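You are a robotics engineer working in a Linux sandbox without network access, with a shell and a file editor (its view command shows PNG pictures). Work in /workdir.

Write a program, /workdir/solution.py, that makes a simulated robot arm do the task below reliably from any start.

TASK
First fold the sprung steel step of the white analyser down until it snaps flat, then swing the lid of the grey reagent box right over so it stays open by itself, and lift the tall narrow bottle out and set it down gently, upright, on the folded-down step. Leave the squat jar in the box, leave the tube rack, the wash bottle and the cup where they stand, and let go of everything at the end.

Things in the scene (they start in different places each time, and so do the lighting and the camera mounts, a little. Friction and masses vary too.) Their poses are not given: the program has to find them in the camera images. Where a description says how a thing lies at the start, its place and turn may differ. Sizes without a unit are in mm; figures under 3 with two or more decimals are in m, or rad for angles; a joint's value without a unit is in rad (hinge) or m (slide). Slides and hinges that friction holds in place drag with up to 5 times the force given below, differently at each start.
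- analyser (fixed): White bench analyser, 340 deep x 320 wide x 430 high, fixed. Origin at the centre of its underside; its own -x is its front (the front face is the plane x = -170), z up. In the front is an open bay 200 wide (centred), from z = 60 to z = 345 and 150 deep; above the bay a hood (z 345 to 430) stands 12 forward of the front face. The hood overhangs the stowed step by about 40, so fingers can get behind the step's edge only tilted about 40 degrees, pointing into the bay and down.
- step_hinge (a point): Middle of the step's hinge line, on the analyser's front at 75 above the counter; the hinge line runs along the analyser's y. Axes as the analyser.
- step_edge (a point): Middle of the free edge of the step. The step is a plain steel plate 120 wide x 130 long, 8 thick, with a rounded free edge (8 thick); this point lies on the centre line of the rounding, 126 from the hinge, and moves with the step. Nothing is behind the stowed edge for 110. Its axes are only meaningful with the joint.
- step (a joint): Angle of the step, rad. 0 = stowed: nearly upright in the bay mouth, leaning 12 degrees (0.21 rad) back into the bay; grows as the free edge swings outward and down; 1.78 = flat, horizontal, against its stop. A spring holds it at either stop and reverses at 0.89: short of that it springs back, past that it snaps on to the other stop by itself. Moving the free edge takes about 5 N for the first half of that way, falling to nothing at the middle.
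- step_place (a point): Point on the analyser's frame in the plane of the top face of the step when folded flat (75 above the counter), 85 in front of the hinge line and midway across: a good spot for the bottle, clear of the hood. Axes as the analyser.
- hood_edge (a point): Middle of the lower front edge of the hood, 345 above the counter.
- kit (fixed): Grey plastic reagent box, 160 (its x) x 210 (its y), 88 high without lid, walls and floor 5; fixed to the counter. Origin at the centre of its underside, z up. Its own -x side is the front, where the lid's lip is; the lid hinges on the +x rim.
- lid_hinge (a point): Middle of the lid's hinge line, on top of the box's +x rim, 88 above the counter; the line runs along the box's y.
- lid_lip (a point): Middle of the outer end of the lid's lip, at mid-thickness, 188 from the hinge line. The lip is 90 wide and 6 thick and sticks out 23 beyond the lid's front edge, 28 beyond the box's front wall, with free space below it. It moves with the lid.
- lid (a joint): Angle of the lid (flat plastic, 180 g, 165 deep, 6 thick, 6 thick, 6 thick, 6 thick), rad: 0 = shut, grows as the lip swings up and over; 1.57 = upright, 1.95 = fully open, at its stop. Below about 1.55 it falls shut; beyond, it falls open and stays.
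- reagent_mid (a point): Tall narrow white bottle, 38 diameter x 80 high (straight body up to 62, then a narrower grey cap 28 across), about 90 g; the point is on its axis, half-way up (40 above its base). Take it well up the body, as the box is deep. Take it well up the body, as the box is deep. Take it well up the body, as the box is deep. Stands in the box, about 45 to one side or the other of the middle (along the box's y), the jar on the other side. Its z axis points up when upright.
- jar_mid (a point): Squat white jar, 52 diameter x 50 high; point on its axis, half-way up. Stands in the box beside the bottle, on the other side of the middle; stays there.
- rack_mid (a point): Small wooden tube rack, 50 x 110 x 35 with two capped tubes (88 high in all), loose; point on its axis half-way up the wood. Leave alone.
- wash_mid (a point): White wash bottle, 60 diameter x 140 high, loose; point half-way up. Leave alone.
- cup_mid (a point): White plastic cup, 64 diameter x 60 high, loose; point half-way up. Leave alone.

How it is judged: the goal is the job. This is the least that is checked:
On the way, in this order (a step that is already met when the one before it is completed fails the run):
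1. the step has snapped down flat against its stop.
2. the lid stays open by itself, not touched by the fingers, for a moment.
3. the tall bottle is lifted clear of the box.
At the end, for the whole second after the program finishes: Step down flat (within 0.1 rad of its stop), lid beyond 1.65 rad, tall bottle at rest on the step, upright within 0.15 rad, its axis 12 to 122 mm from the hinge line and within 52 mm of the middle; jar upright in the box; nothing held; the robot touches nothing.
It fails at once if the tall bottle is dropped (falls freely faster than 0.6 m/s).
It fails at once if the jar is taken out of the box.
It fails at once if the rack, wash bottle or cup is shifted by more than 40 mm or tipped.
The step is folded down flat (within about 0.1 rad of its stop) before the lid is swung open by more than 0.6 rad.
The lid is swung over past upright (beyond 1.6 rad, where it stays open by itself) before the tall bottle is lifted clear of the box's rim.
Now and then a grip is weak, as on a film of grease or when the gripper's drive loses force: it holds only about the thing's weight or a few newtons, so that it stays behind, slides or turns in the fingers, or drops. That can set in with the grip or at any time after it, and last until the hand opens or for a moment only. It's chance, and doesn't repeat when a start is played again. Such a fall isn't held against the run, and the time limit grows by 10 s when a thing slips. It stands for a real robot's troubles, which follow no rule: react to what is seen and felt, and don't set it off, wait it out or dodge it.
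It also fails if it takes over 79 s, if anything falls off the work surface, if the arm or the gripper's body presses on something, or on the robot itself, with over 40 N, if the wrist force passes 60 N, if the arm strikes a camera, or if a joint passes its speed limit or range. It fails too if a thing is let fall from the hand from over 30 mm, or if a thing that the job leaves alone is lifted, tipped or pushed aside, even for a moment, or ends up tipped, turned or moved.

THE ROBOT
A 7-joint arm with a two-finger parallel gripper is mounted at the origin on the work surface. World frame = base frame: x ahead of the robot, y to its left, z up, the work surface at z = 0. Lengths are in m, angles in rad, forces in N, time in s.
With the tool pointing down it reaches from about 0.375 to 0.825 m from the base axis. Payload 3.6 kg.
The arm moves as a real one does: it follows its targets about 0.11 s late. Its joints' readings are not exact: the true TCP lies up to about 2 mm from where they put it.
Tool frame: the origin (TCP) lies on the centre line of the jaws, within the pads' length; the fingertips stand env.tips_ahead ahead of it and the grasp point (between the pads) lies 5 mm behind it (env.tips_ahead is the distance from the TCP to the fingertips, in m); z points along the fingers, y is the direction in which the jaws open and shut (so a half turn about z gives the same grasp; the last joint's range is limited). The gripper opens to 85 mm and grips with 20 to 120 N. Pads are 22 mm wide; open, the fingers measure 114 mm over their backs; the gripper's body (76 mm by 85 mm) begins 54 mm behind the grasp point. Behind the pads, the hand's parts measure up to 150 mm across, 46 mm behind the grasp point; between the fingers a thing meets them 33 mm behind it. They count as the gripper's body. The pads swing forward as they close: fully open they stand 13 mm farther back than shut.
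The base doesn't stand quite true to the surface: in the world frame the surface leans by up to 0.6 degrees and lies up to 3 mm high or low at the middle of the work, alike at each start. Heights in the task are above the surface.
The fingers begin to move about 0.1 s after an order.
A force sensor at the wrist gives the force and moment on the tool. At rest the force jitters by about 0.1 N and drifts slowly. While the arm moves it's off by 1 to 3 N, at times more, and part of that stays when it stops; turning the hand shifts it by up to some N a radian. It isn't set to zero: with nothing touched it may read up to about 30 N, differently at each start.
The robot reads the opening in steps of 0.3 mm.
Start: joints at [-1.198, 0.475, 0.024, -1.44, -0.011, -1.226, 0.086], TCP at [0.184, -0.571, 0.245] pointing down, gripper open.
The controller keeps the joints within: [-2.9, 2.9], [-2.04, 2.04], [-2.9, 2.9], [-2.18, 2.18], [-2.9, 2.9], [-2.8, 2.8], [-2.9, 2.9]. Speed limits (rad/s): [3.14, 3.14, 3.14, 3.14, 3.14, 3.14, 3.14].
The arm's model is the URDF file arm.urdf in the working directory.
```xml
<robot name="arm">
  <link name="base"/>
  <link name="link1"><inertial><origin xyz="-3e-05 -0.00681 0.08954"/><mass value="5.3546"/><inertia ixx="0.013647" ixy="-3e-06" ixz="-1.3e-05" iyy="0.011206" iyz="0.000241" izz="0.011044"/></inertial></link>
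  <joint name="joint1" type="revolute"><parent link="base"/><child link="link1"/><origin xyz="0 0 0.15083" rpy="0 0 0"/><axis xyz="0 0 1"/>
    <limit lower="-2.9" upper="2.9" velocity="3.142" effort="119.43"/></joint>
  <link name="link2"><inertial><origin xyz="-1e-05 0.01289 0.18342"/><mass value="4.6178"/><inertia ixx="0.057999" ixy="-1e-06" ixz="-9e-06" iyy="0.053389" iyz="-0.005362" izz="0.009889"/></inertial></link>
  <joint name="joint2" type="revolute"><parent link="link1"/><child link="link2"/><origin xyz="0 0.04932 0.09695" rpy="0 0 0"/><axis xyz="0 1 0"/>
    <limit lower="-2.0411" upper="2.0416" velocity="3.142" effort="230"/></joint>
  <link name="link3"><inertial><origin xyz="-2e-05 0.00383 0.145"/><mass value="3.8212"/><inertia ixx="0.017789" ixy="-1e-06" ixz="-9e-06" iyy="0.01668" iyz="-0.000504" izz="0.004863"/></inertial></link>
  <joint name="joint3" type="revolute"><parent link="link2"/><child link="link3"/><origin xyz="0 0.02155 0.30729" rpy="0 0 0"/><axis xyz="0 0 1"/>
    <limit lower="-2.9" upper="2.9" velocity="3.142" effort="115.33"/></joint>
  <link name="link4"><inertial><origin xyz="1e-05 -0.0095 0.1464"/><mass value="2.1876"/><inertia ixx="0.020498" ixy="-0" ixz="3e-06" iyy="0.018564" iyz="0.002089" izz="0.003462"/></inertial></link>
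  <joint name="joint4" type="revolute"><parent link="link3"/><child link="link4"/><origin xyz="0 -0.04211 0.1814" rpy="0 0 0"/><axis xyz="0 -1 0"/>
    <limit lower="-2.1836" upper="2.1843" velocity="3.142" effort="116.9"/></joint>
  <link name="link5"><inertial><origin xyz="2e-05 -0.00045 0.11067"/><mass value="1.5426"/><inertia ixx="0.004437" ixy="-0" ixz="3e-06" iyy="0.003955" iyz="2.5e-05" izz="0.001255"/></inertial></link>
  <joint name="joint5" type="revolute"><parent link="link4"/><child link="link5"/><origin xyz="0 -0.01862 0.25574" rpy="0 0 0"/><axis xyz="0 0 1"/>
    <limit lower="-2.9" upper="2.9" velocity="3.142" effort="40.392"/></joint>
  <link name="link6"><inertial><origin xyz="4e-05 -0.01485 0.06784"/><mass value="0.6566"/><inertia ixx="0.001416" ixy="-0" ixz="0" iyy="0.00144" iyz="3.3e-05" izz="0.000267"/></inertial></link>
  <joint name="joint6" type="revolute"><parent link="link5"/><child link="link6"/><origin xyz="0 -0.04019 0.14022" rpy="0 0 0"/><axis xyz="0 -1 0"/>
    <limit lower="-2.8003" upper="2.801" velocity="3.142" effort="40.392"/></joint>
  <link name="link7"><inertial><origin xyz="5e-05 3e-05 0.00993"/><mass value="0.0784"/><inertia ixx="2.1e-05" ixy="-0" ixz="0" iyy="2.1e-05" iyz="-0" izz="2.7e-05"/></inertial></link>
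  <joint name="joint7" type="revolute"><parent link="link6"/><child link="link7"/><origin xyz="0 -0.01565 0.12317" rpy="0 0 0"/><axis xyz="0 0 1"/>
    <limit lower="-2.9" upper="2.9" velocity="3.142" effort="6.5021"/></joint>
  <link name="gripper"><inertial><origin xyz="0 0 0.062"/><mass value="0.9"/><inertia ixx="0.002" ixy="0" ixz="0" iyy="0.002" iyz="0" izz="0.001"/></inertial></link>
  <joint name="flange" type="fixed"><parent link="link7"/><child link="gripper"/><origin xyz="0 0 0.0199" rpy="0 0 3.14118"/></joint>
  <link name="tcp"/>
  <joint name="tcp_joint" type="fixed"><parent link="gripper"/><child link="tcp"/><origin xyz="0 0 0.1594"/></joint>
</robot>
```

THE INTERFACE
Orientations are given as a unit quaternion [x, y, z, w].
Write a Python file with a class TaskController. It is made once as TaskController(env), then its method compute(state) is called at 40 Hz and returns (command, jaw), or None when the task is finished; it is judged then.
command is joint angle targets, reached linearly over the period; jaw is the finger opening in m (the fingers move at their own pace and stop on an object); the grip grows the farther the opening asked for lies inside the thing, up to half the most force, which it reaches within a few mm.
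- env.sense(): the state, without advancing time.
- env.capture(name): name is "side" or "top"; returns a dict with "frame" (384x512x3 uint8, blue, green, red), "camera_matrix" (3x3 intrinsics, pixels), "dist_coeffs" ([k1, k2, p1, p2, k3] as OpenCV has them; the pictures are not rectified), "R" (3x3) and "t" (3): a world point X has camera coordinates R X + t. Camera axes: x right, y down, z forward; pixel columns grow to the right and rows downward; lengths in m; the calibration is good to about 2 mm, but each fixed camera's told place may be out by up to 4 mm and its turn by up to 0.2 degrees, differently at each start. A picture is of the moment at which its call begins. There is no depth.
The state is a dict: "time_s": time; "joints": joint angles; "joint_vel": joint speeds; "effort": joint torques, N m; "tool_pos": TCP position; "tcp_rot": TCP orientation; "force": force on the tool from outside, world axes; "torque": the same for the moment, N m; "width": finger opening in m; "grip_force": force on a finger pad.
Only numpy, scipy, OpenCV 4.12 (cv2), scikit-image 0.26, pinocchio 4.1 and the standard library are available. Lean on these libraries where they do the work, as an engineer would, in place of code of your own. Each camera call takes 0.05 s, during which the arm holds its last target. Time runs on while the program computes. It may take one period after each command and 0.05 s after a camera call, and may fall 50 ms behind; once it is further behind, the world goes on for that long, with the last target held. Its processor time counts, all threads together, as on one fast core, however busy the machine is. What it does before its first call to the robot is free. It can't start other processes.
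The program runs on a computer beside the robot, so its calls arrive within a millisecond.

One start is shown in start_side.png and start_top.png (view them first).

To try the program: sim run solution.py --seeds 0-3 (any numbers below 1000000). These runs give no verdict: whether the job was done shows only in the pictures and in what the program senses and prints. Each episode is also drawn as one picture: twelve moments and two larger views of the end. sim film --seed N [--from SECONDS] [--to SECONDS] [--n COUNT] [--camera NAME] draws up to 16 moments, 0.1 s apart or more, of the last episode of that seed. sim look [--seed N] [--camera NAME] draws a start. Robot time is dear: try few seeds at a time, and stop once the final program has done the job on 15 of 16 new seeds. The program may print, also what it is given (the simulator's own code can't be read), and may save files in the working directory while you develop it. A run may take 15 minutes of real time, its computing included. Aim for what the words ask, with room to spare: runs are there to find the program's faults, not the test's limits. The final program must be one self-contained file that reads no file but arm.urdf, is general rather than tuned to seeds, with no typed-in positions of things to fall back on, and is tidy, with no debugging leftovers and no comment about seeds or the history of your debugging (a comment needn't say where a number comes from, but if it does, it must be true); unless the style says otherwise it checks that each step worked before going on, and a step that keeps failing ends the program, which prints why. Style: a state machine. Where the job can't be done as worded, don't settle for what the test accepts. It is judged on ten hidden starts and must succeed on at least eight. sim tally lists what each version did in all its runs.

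```bash
cd /workdir; ls -la; cat arm.urdf | head -50; sim --help; nproc
```

View /workdir/start_side.png

View /workdir/start_top.png

```text
total 484
drwxr-xr-x  3 agent agent   4096 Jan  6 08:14 .
drwxr-xr-x 23 root  root    4096 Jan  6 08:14 ..
-rw-r--r--  1 agent agent   3479 Jan  1  1970 arm.urdf
drwxr-xr-x  2 agent agent   4096 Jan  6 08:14 pics
-rw-r--r--  1 agent agent 229414 Jan  1  1970 start_side.png
-rw-r--r--  1 agent agent 245277 Jan  1  1970 start_top.png
<robot name="arm">
  <link name="base"/>
  <link name="link1"><inertial><origin xyz="-3e-05 -0.00681 0.08954"/><mass value="5.3546"/><inertia ixx="0.013647" ixy="-3e-06" ixz="-1.3e-05" iyy="0.011206" iyz="0.000241" izz="0.011044"/></inertial></link>
  <joint name="joint1" type="revolute"><parent link="base"/><child link="link1"/><origin xyz="0 0 0.15083" rpy="0 0 0"/><axis xyz="0 0 1"/>
    <limit lower="-2.9" upper="2.9" velocity="3.142" effort="119.43"/></joint>
  <link name="link2"><inertial><origin xyz="-1e-05 0.01289 0.18342"/><mass value="4.6178"/><inertia ixx="0.057999" ixy="-1e-06" ixz="-9e-06" iyy="0.053389" iyz="-0.005362" izz="0.009889"/></inertial></link>
  <joint name="joint2" type="revolute"><parent link="link1"/><child link="link2"/><origin xyz="0 0.04932 0.09695" rpy="0 0 0"/><axis xyz="0 1 0"/>
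    <limit lower="-2.0411" upper="2.0416" velocity="3.142" effort="230"/></joint>
  <link name="link3"><inertial><origin xyz="-2e-05 0.00383 0.145"/><mass value="3.8212"/><inertia ixx="0.017789" ixy="-1e-06" ixz="-9e-06" iyy="0.01668" iyz="-0.000504" izz="0.004863"/></inertial></link>
  <joint name="joint3" type="revolute"><parent link="link2"/><child link="link3"/><origin xyz="0 0.02155 0.30729" rpy="0 0 0"/><axis xyz="0 0 1"/>
    <limit lower="-2.9" upper="2.9" velocity="3.142" effort="115.33"/></joint>
  <link name="link4"><inertial><origin xyz="1e-05 -0.0095 0.1464"/><mass value="2.1876"/><inertia ixx="0.020498" ixy="-0" ixz="3e-06" iyy="0.018564" iyz="0.002089" izz="0.003462"/></inertial></link>
  <joint name="joint4" type="revolute"><parent link="link3"/><child link="link4"/><origin xyz="0 -0.04211 0.1814" rpy="0 0 0"/><axis xyz="0 -1 0"/>
    <limit lower="-2.1836" upper="2.1843" velocity="3.142" effort="116.9"/></joint>
  <link name="link5"><inertial><origin xyz="2e-05 -0.00045 0.11067"/><mass value="1.5426"/><inertia ixx="0.004437" ixy="-0" ixz="3e-06" iyy="0.003955" iyz="2.5e-05" izz="0.001255"/></inertial></link>
  <joint name="joint5" type="revolute"><parent link="link4"/><child link="link5"/><origin xyz="0 -0.01862 0.25574" rpy="0 0 0"/><axis xyz="0 0 1"/>
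    <limit lower="-2.9" upper="2.9" velocity="3.142" effort="40.392"/></joint>
  <link name="link6"><inertial><origin xyz="4e-05 -0.01485 0.06784"/><mass value="0.6566"/><inertia ixx="0.001416" ixy="-0" ixz="0" iyy="0.00144" iyz="3.3e-05" izz="0.000267"/></inertial></link>
  <joint name="joint6" type="revolute"><parent link="link5"/><child link="link6"/><origin xyz="0 -0.04019 0.14022" rpy="0 0 0"/><axis xyz="0 -1 0"/>
    <limit lower="-2.8003" upper="2.801" velocity="3.142" effort="40.392"/></joint>
  <link name="link7"><inertial><origin xyz="5e-05 3e-05 0.00993"/><mass value="0.0784"/><inertia ixx="2.1e-05" ixy="-0" ixz="0" iyy="2.1e-05" iyz="-0" izz="2.7e-05"/></inertial></link>
  <joint name="joint7" type="revolute"><parent link="link6"/><child link="link7"/><origin xyz="0 -0.01565 0.12317" rpy="0 0 0"/><axis xyz="0 0 1"/>
    <limit lower="-2.9" upper="2.9" velocity="3.142" effort="6.5021"/></joint>
  <link name="gripper"><inertial><origin xyz="0 0 0.062"/><mass value="0.9"/><inertia ixx="0.002" ixy="0" ixz="0" iyy="0.002" iyz="0" izz="0.001"/></inertial></link>
  <joint name="flange" type="fixed"><parent link="link7"/><child link="gripper"/><origin xyz="0 0 0.0199" rpy="0 0 3.14118"/></joint>
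  <link name="tcp"/>
  <joint name="tcp_joint" type="fixed"><parent link="gripper"/><child link="tcp"/><origin xyz="0 0 0.1594"/></joint>
</robot>usage: sim [-h] {run,look,film,tally} ...

positional arguments:
  {run,look,film,tally}

options:
  -h, --help            show this help message and exit
4
```

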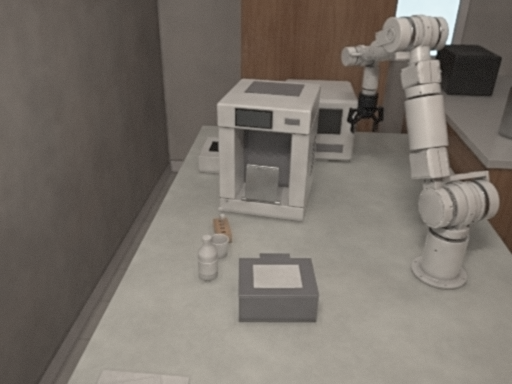

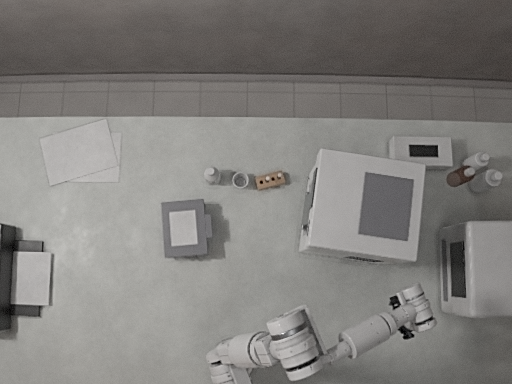

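```bash
cd /workdir; ls pics; sim run --help; sim look --help; sim film --help; sim tally; for s in 1 2 3 4 5 6; do sim look --seed $s; done; ls pics; python3 -c "import matplotlib; print(matplotlib.__version__)"; python3 --version
```

```text
usage: sim run [-h] [--seeds SEEDS] [--film] program

positional arguments:
  program

options:
  -h, --help     show this help message and exit
  --seeds SEEDS
  --film
usage: sim look [-h] [--seed SEED] [--camera CAMERA]

options:
  -h, --help       show this help message and exit
  --seed SEED
  --camera CAMERA
usage: sim film [-h] [--seed SEED] [--from START] [--to STOP] [--n N]
                [--camera CAMERA]

options:
  -h, --help       show this help message and exit
  --seed SEED
  --from START
  --to STOP
  --n N
  --camera CAMERA
no runs yet
picture: /workdir/pics/look_1.png
picture: /workdir/pics/look_2.png
picture: /workdir/pics/look_3.png
picture: /workdir/pics/look_4.png
picture: /workdir/pics/look_5.png
picture: /workdir/pics/look_6.png
look_1.png
look_2.png
look_3.png
look_4.png
look_5.png
look_6.png
Python 3.13.15
Traceback (most recent call last):
  File "<string>", line 1, in <module>
    import matplotlib; print(matplotlib.__version__)
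    ^^^^^^^^^^^^^^^^^
ModuleNotFoundError: No module named 'matplotlib'
```

View /workdir/pics/look_1.png

```bash
cd /workdir; python3 -c "
import cv2
print(cv2.imread('pics/look_1.png').shape)"; sim look --seed 1 --camera foo
```

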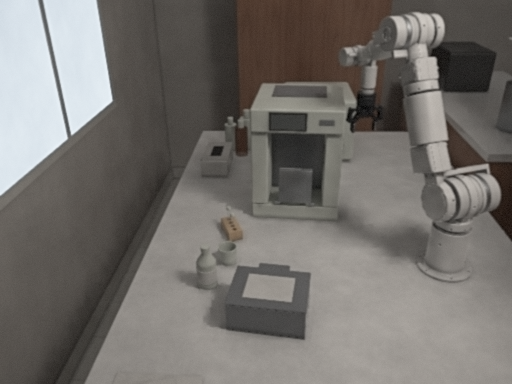

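```text
(384, 512, 3)
refused: cameras: side, top
```

```bash
cd /workdir; mkdir -p data dev; cat > dev/grab.py <<'E'
import numpy as np, pickle, os, glob
class TaskController:
    def __init__(s, env):
        s.env=env
    def compute(s, st):
        d={n:[s.env.capture(n) for _ in range(3)] for n in('side','top')}
        d['st']=st; d['tips']=s.env.tips_ahead
        k=len(glob.glob('/workdir/data/g*.pkl'))
        pickle.dump(d,open(f'/workdir/data/g{k}.pkl','wb'))
        if k==0:
            print(st, s.env.tips_ahead, [a for a in dir(s.env) if not a.startswith('_')])
        for n in('side','top'):
            c=d[n][0]; print(k,n,-np.array(c['R']).T@c['t'])
            if k<2: print({a:b for a,b in c.items() if a!='frame'})
        return None
E
time sim run dev/grab.py --seeds 0-0; ls data pics
```

```text
seed 0: ran (1.6 s)
  peaks (forces smoothed over 0.04 s; joint_speed as a share of its limit): {'wrist_N': 0.09, 'joint_speed': 0.0}
  printed:
    {'time_s': 0.0, 'joints': array([-1.19455808,  0.4755347 ,  0.02658811, -1.44040867, -0.00817129,
           -1.2242154 ,  0.08538555]), 'joint_vel': array([-0.00236892, -0.00110462, -0.00160319,  0.00095882,  0.00067552,
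            0.00162654,  0.00045472]), 'effort': array([-1.55414475e-01, -4.83895665e+01, -2.34966676e+00,  1.89707563e+01,
           -1.22341128e+00,  5.47322278e-02,  1.02970345e-02]), 'tool_pos': array([ 0.18881187, -0.57007255,  0.24488931]), 'tcp_rot': array([ 0.81004244, -0.58636642,  0.00184092, -0.00150746]), 'force': array([  5.29814286,  10.34819916, -17.34376924]), 'torque': array([ 0.3404656 , -0.01313837,  0.09364942]), 'grip_force': 0.0, 'width': 0.085408} 0.014 ['PlanningError', 'capture', 'sense', 'tips_ahead']
    0 side [0.51375355 1.20136726 0.87474725]
    {'camera_matrix': array([[456.06231215,   0.        , 246.35822056],
           [  0.        , 456.06231215, 194.53192505],
           [  0.        ,   0.        ,   1.        ]]), 'dist_coeffs': array([-0.00736421,  0.        ,  0.        ,  0.        ,  0.        ]), 'R': array([[-0.9951935 , -0.09695938,  0.01373983],
           [-0.05679472,  0.45716824, -0.88756496],
           [ 0.07977633, -0.88407922, -0.46047765]]), 't': array([0.61574914, 0.25634653, 1.42392001])}
    0 top [ 0.32320052 -0.08392422  1.98818646]
    {'camera_matrix': array([[503.66804539,   0.        , 251.56628444],
           [  0.        , 503.66804539, 193.25316488],
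           [  0.        ,   0.        ,   1.        ]]), 'dist_coeffs': array([-0.13984557,  0.        ,  0.        ,  0.        ,  0.        ]), 'R': array([[-0.0058838 , -0.99997857, -0.00287106],
           [-0.98571658,  0.00628308, -0.1682954 ],
           [ 0.16830984,  0.00183984, -0.98573243]]), 't': array([-0.07631257,  0.65371406,  1.90557644])}
1 run
data:
g0.pkl

pics:
look_1.png
look_2.png
look_3.png
look_4.png
look_5.png
look_6.png

real	0m12.645s
user	0m0.051s
sys	0m0.015s
```

```bash
cd /workdir; time sim run dev/grab.py --seeds 1-15 | grep -v -e peaks -e printed; ls data pics
```

```text
seed 1: ran (1.6 s)
    2 side [0.51286869 1.21619136 0.89004876]
    2 top [ 0.30722214 -0.07450399  2.01147908]
seed 2: ran (1.6 s)
    3 side [0.50931589 1.21796021 0.91189339]
    3 top [ 0.31672416 -0.05708884  2.01620578]
seed 3: ran (1.6 s)
    1 side [0.49334522 1.22330516 0.87452354]
    {'camera_matrix': array([[456.06231215,   0.        , 246.35822056],
           [  0.        , 456.06231215, 194.53192505],
           [  0.        ,   0.        ,   1.        ]]), 'dist_coeffs': array([-0.00736421,  0.        ,  0.        ,  0.        ,  0.        ]), 'R': array([[-0.99555023, -0.09404873,  0.00588072],
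           [-0.04682557,  0.43958404, -0.89698007],
           [ 0.08177477, -0.89326408, -0.44203187]]), 't': array([0.60105742, 0.26978594, 1.43895864])}
    1 top [ 0.33104029 -0.07320909  2.01529662]
    {'camera_matrix': array([[503.66804539,   0.        , 251.56628444],
           [  0.        , 503.66804539, 193.25316488],
           [  0.        ,   0.        ,   1.        ]]), 'dist_coeffs': array([-0.13984557,  0.        ,  0.        ,  0.        ,  0.        ]), 'R': array([[ 0.02311293, -0.99971323, -0.00626486],
           [-0.98816503, -0.02189451, -0.15182392],
           [ 0.15164322,  0.00969981, -0.9883877 ]]), 't': array([-0.06821385,  0.63148979,  1.9424045 ])}
seed 4: ran (1.6 s)
    4 side [0.5282213  1.18856287 0.90426344]
    4 top [ 0.30935541 -0.08654745  2.0133879 ]
seed 5: ran (1.6 s)
    5 side [0.49628917 1.21382488 0.89287582]
    5 top [ 0.31797757 -0.06257328  2.00158908]
seed 6: ran (1.6 s)
    6 side [0.51473291 1.20149796 0.88669167]
    6 top [ 0.34573402 -0.08902705  2.0024762 ]
seed 7: ran (1.6 s)
    7 side [0.49648424 1.19654686 0.89319365]
    7 top [ 0.30686375 -0.08224213  1.99369321]
seed 8: ran (1.6 s)
    8 side [0.52771236 1.20469762 0.91285373]
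    8 top [ 0.33755693 -0.0644251   2.00628513]
seed 9: ran (1.6 s)
    9 side [0.52718141 1.21717744 0.89816862]
    9 top [ 0.31616479 -0.07535477  2.0145519 ]
seed 10: ran (1.6 s)
    10 side [0.52869149 1.21984041 0.91111224]
    10 top [ 0.34377981 -0.08021842  2.01963148]
seed 11: ran (1.6 s)
    11 side [0.51969034 1.19933865 0.91512904]
    11 top [ 0.3151026  -0.08166539  2.02055761]
seed 12: ran (1.6 s)
    12 side [0.49746986 1.21753254 0.90646759]
    12 top [ 0.3266265  -0.06530944  2.00304306]
seed 13: ran (1.6 s)
    13 side [0.50154734 1.2066616  0.90397361]
    13 top [ 0.3421485  -0.07744205  2.0155434 ]
seed 14: ran (1.6 s)
    14 side [0.50521668 1.19806452 0.89244932]
    14 top [ 0.33853104 -0.07570776  2.00734331]
seed 15: ran (1.6 s)
    15 side [0.50860644 1.21174079 0.90443946]
    15 top [ 0.31338601 -0.06934728  2.01464278]
15 run
data:
g0.pkl
g1.pkl
g10.pkl
g11.pkl
g12.pkl
g13.pkl
g14.pkl
g15.pkl
g2.pkl
g3.pkl
g4.pkl
g5.pkl
g6.pkl
g7.pkl
g8.pkl
g9.pkl

pics:
look_1.png
look_2.png
look_3.png
look_4.png
look_5.png
look_6.png

real	0m47.682s
user	0m0.066s
sys	0m0.034s
```

```bash
cd /workdir; mv data/g1.pkl data/t; mv data/g2.pkl data/g1.pkl; mv data/g3.pkl data/g2.pkl; mv data/t data/g3.pkl; cat > dev/mont.py <<'E'
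import pickle,cv2,numpy as np
for n,crop in(('top',(slice(110,310),slice(110,460))),('side',(slice(60,360),slice(150,400)))):
    ims=[pickle.load(open(f'data/g{k}.pkl','rb'))[n][0]['frame'][crop] for k in range(16)]
    m=np.vstack([np.hstack(ims[i*4:i*4+4]) for i in range(4)])
    cv2.imwrite(f'pics/m_{n}.png',cv2.resize(m,None,fx=1.3,fy=1.3,interpolation=cv2.INTER_CUBIC))
d=pickle.load(open(f'data/g0.pkl','rb'))
f=lambda n:np.mean([c['frame'] for c in d[n]],0).astype(np.uint8)
cv2.imwrite('pics/z_side.png',cv2.resize(f('side')[65:335,180:350],None,fx=5,fy=5,interpolation=cv2.INTER_CUBIC))
cv2.imwrite('pics/z_top.png',cv2.resize(f('top')[130:280,145:440],None,fx=5,fy=5,interpolation=cv2.INTER_CUBIC))
print(np.std(d['top'][0]['frame'].astype(float)-d['top'][1]['frame'])/1.41)
E
python3 dev/mont.py
```

View /workdir/pics/m_top.png

View /workdir/pics/m_side.png

View /workdir/pics/z_side.png

View /workdir/pics/z_top.png

```text
1.9153826050436624
```

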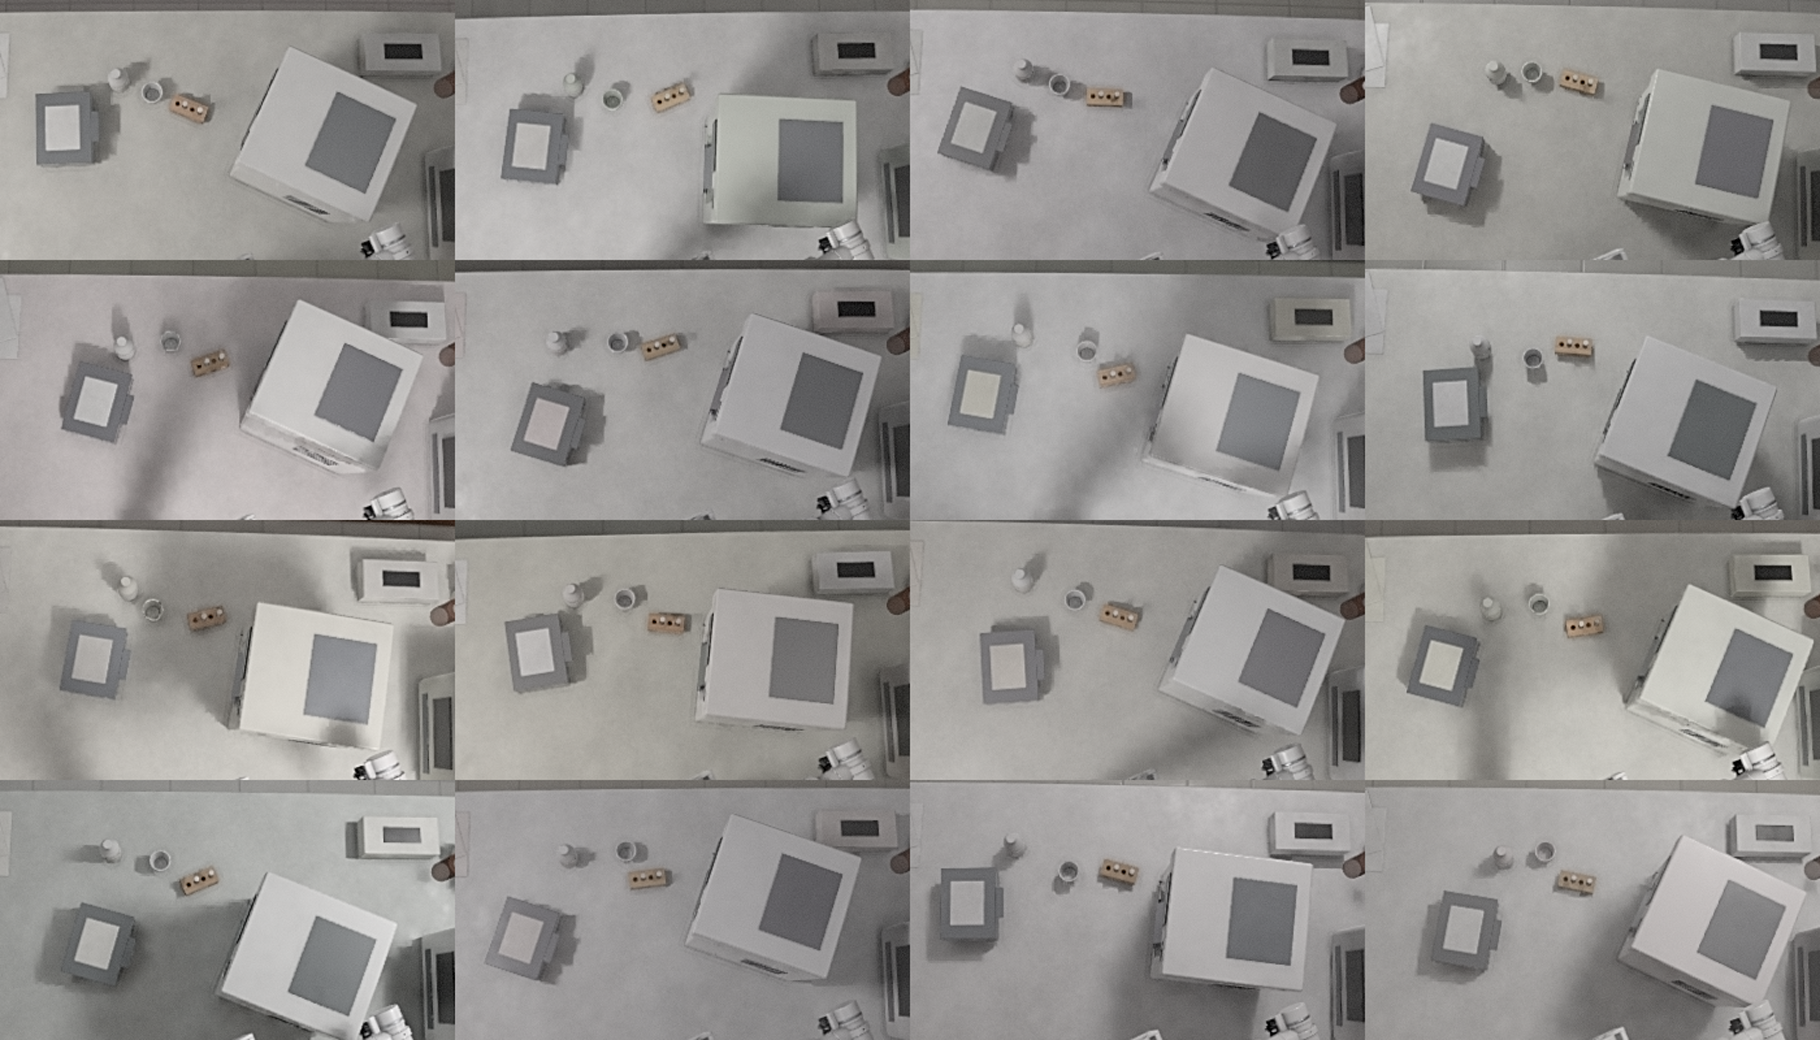

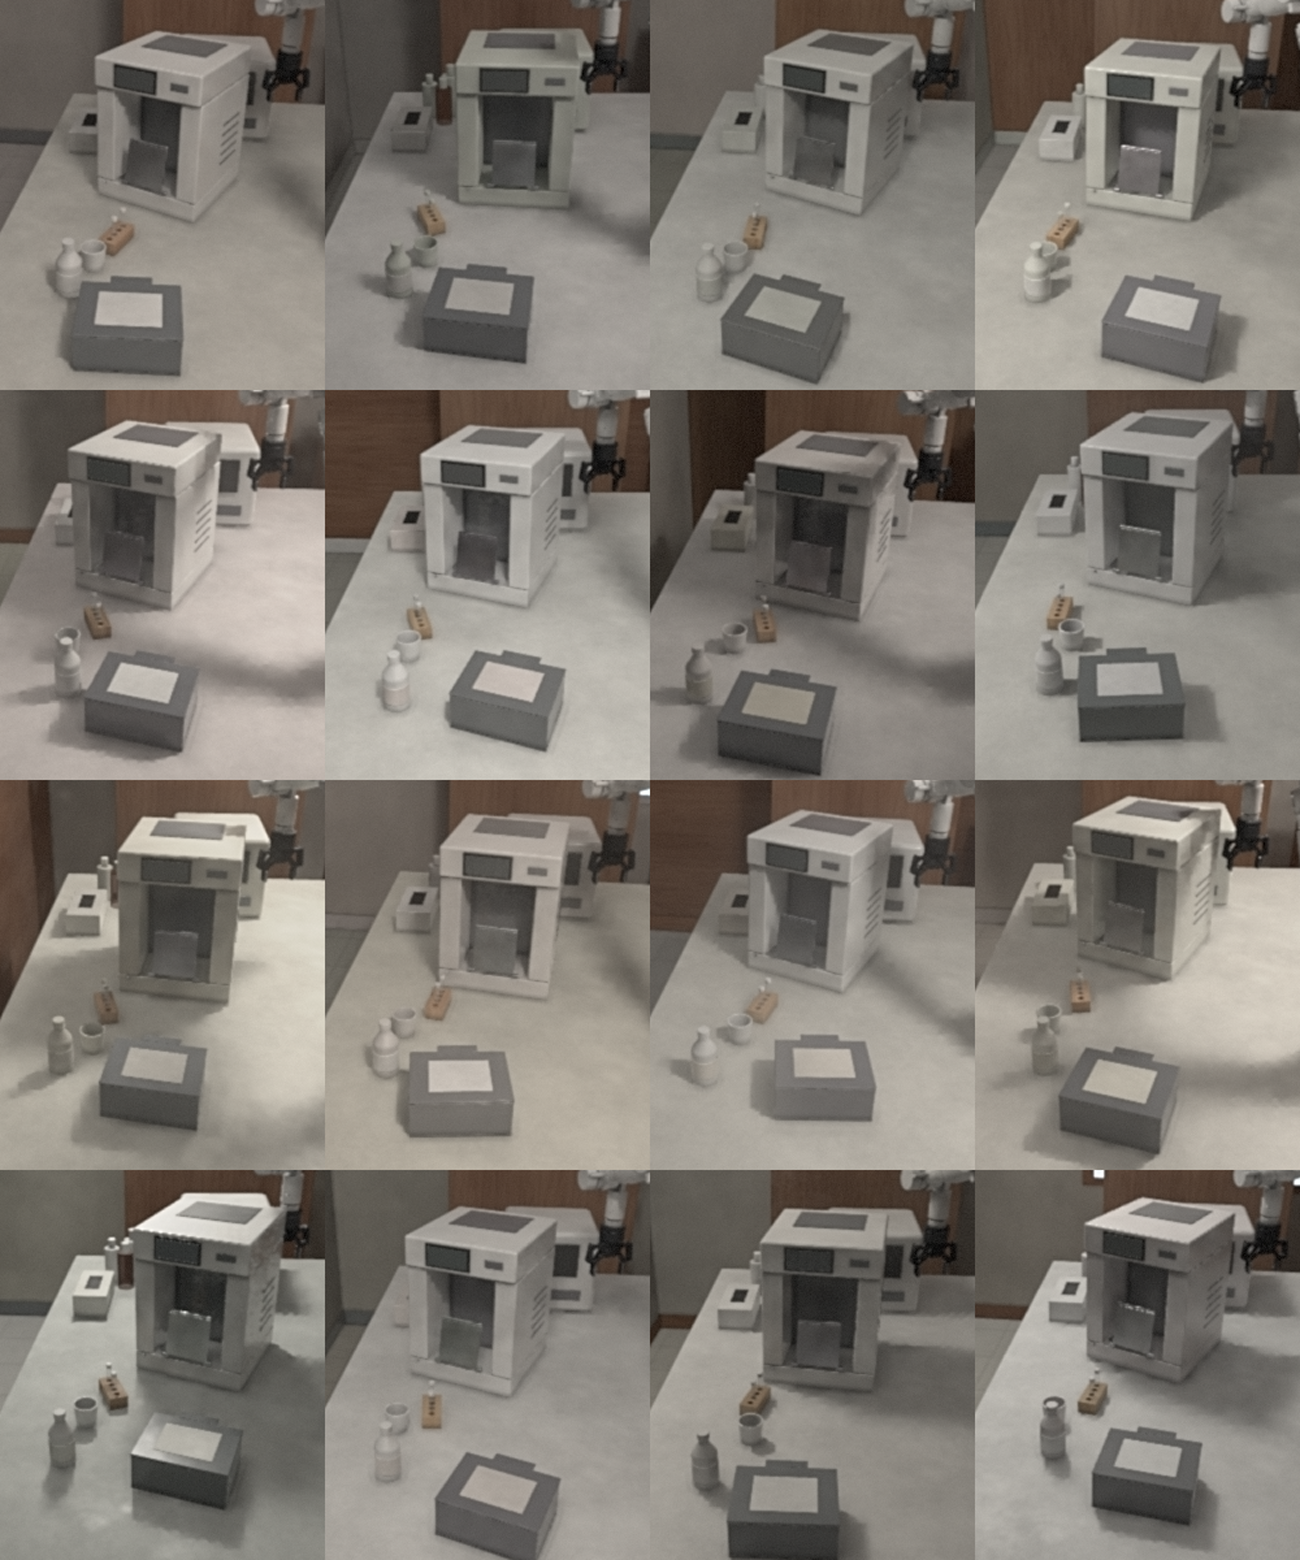

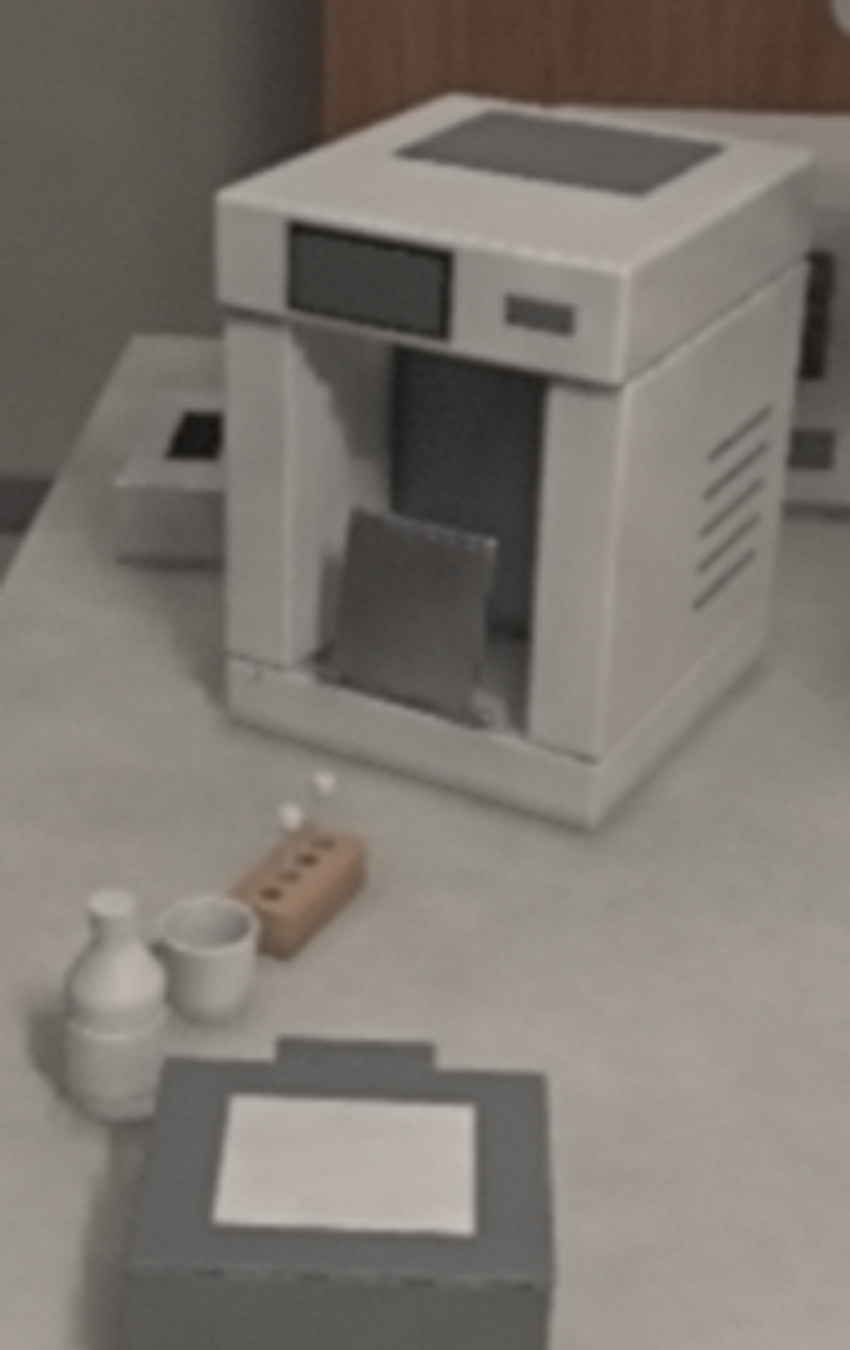

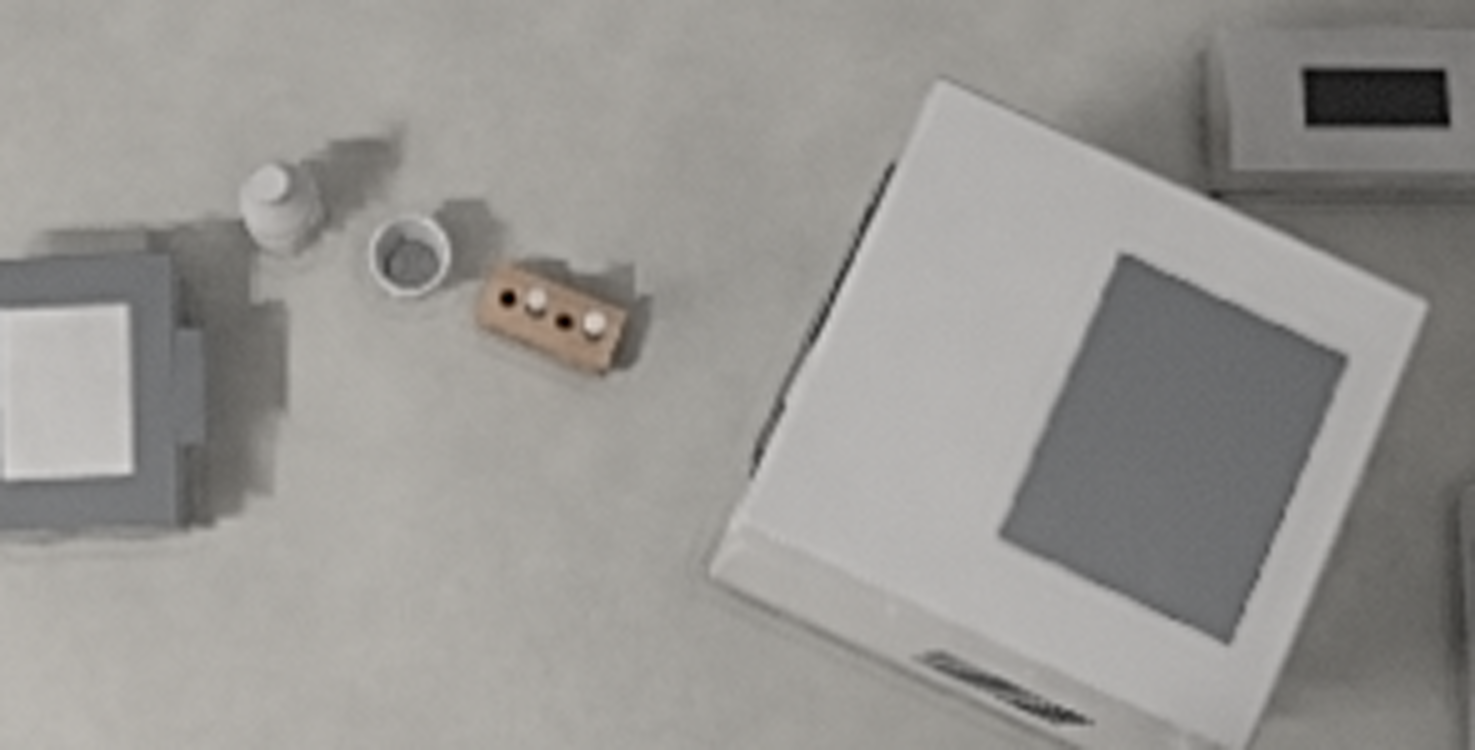

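```bash
cd /workdir; cat > dev/rect.py <<'E'
import pickle,cv2,numpy as np
def load(k):
    d=pickle.load(open(f'/workdir/data/g{k}.pkl','rb')); o={}
    for n in('top','side'):
        c=dict(d[n][0]); c['frame']=np.mean([a['frame'] for a in d[n]],0).astype(np.float32); o[n]=c
    return o
def proj(c,P):
    X=P@np.array(c['R']).T+c['t']; u=X[...,:2]/X[...,2:]; r=(u**2).sum(-1,keepdims=True)
    K=c['camera_matrix']; return u*(1+c['dist_coeffs'][0]*r)*K[0,0]+K[:2,2]
def rect(c,o,a,b,na,nb):
    i,j=np.meshgrid(np.arange(na),np.arange(nb))
    P=np.array(o)+i[...,None]*np.array(a)+j[...,None]*np.array(b)
    return cv2.remap(c['frame'],proj(c,P).astype(np.float32),None,cv2.INTER_CUBIC)
if __name__=='__main__':
    d=load(1)
    A=[rect(d[n],[.8,-.15,.43],[0,-.001,0],[-.001,0,0],550,500) for n in d]
    B=[rect(d[n],[.8,.55,.094],[0,-.001,0],[-.001,0,0],550,500) for n in d]
    cv2.imwrite('pics/r.png',np.vstack([np.hstack(A),np.hstack(B)]))
E
python3 dev/rect.py
```

View /workdir/pics/r.png

```text
[ WARN:0@0.787] global loadsave.cpp:1063 imwrite_ Unsupported depth image for selected encoder is fallbacked to CV_8U.
```

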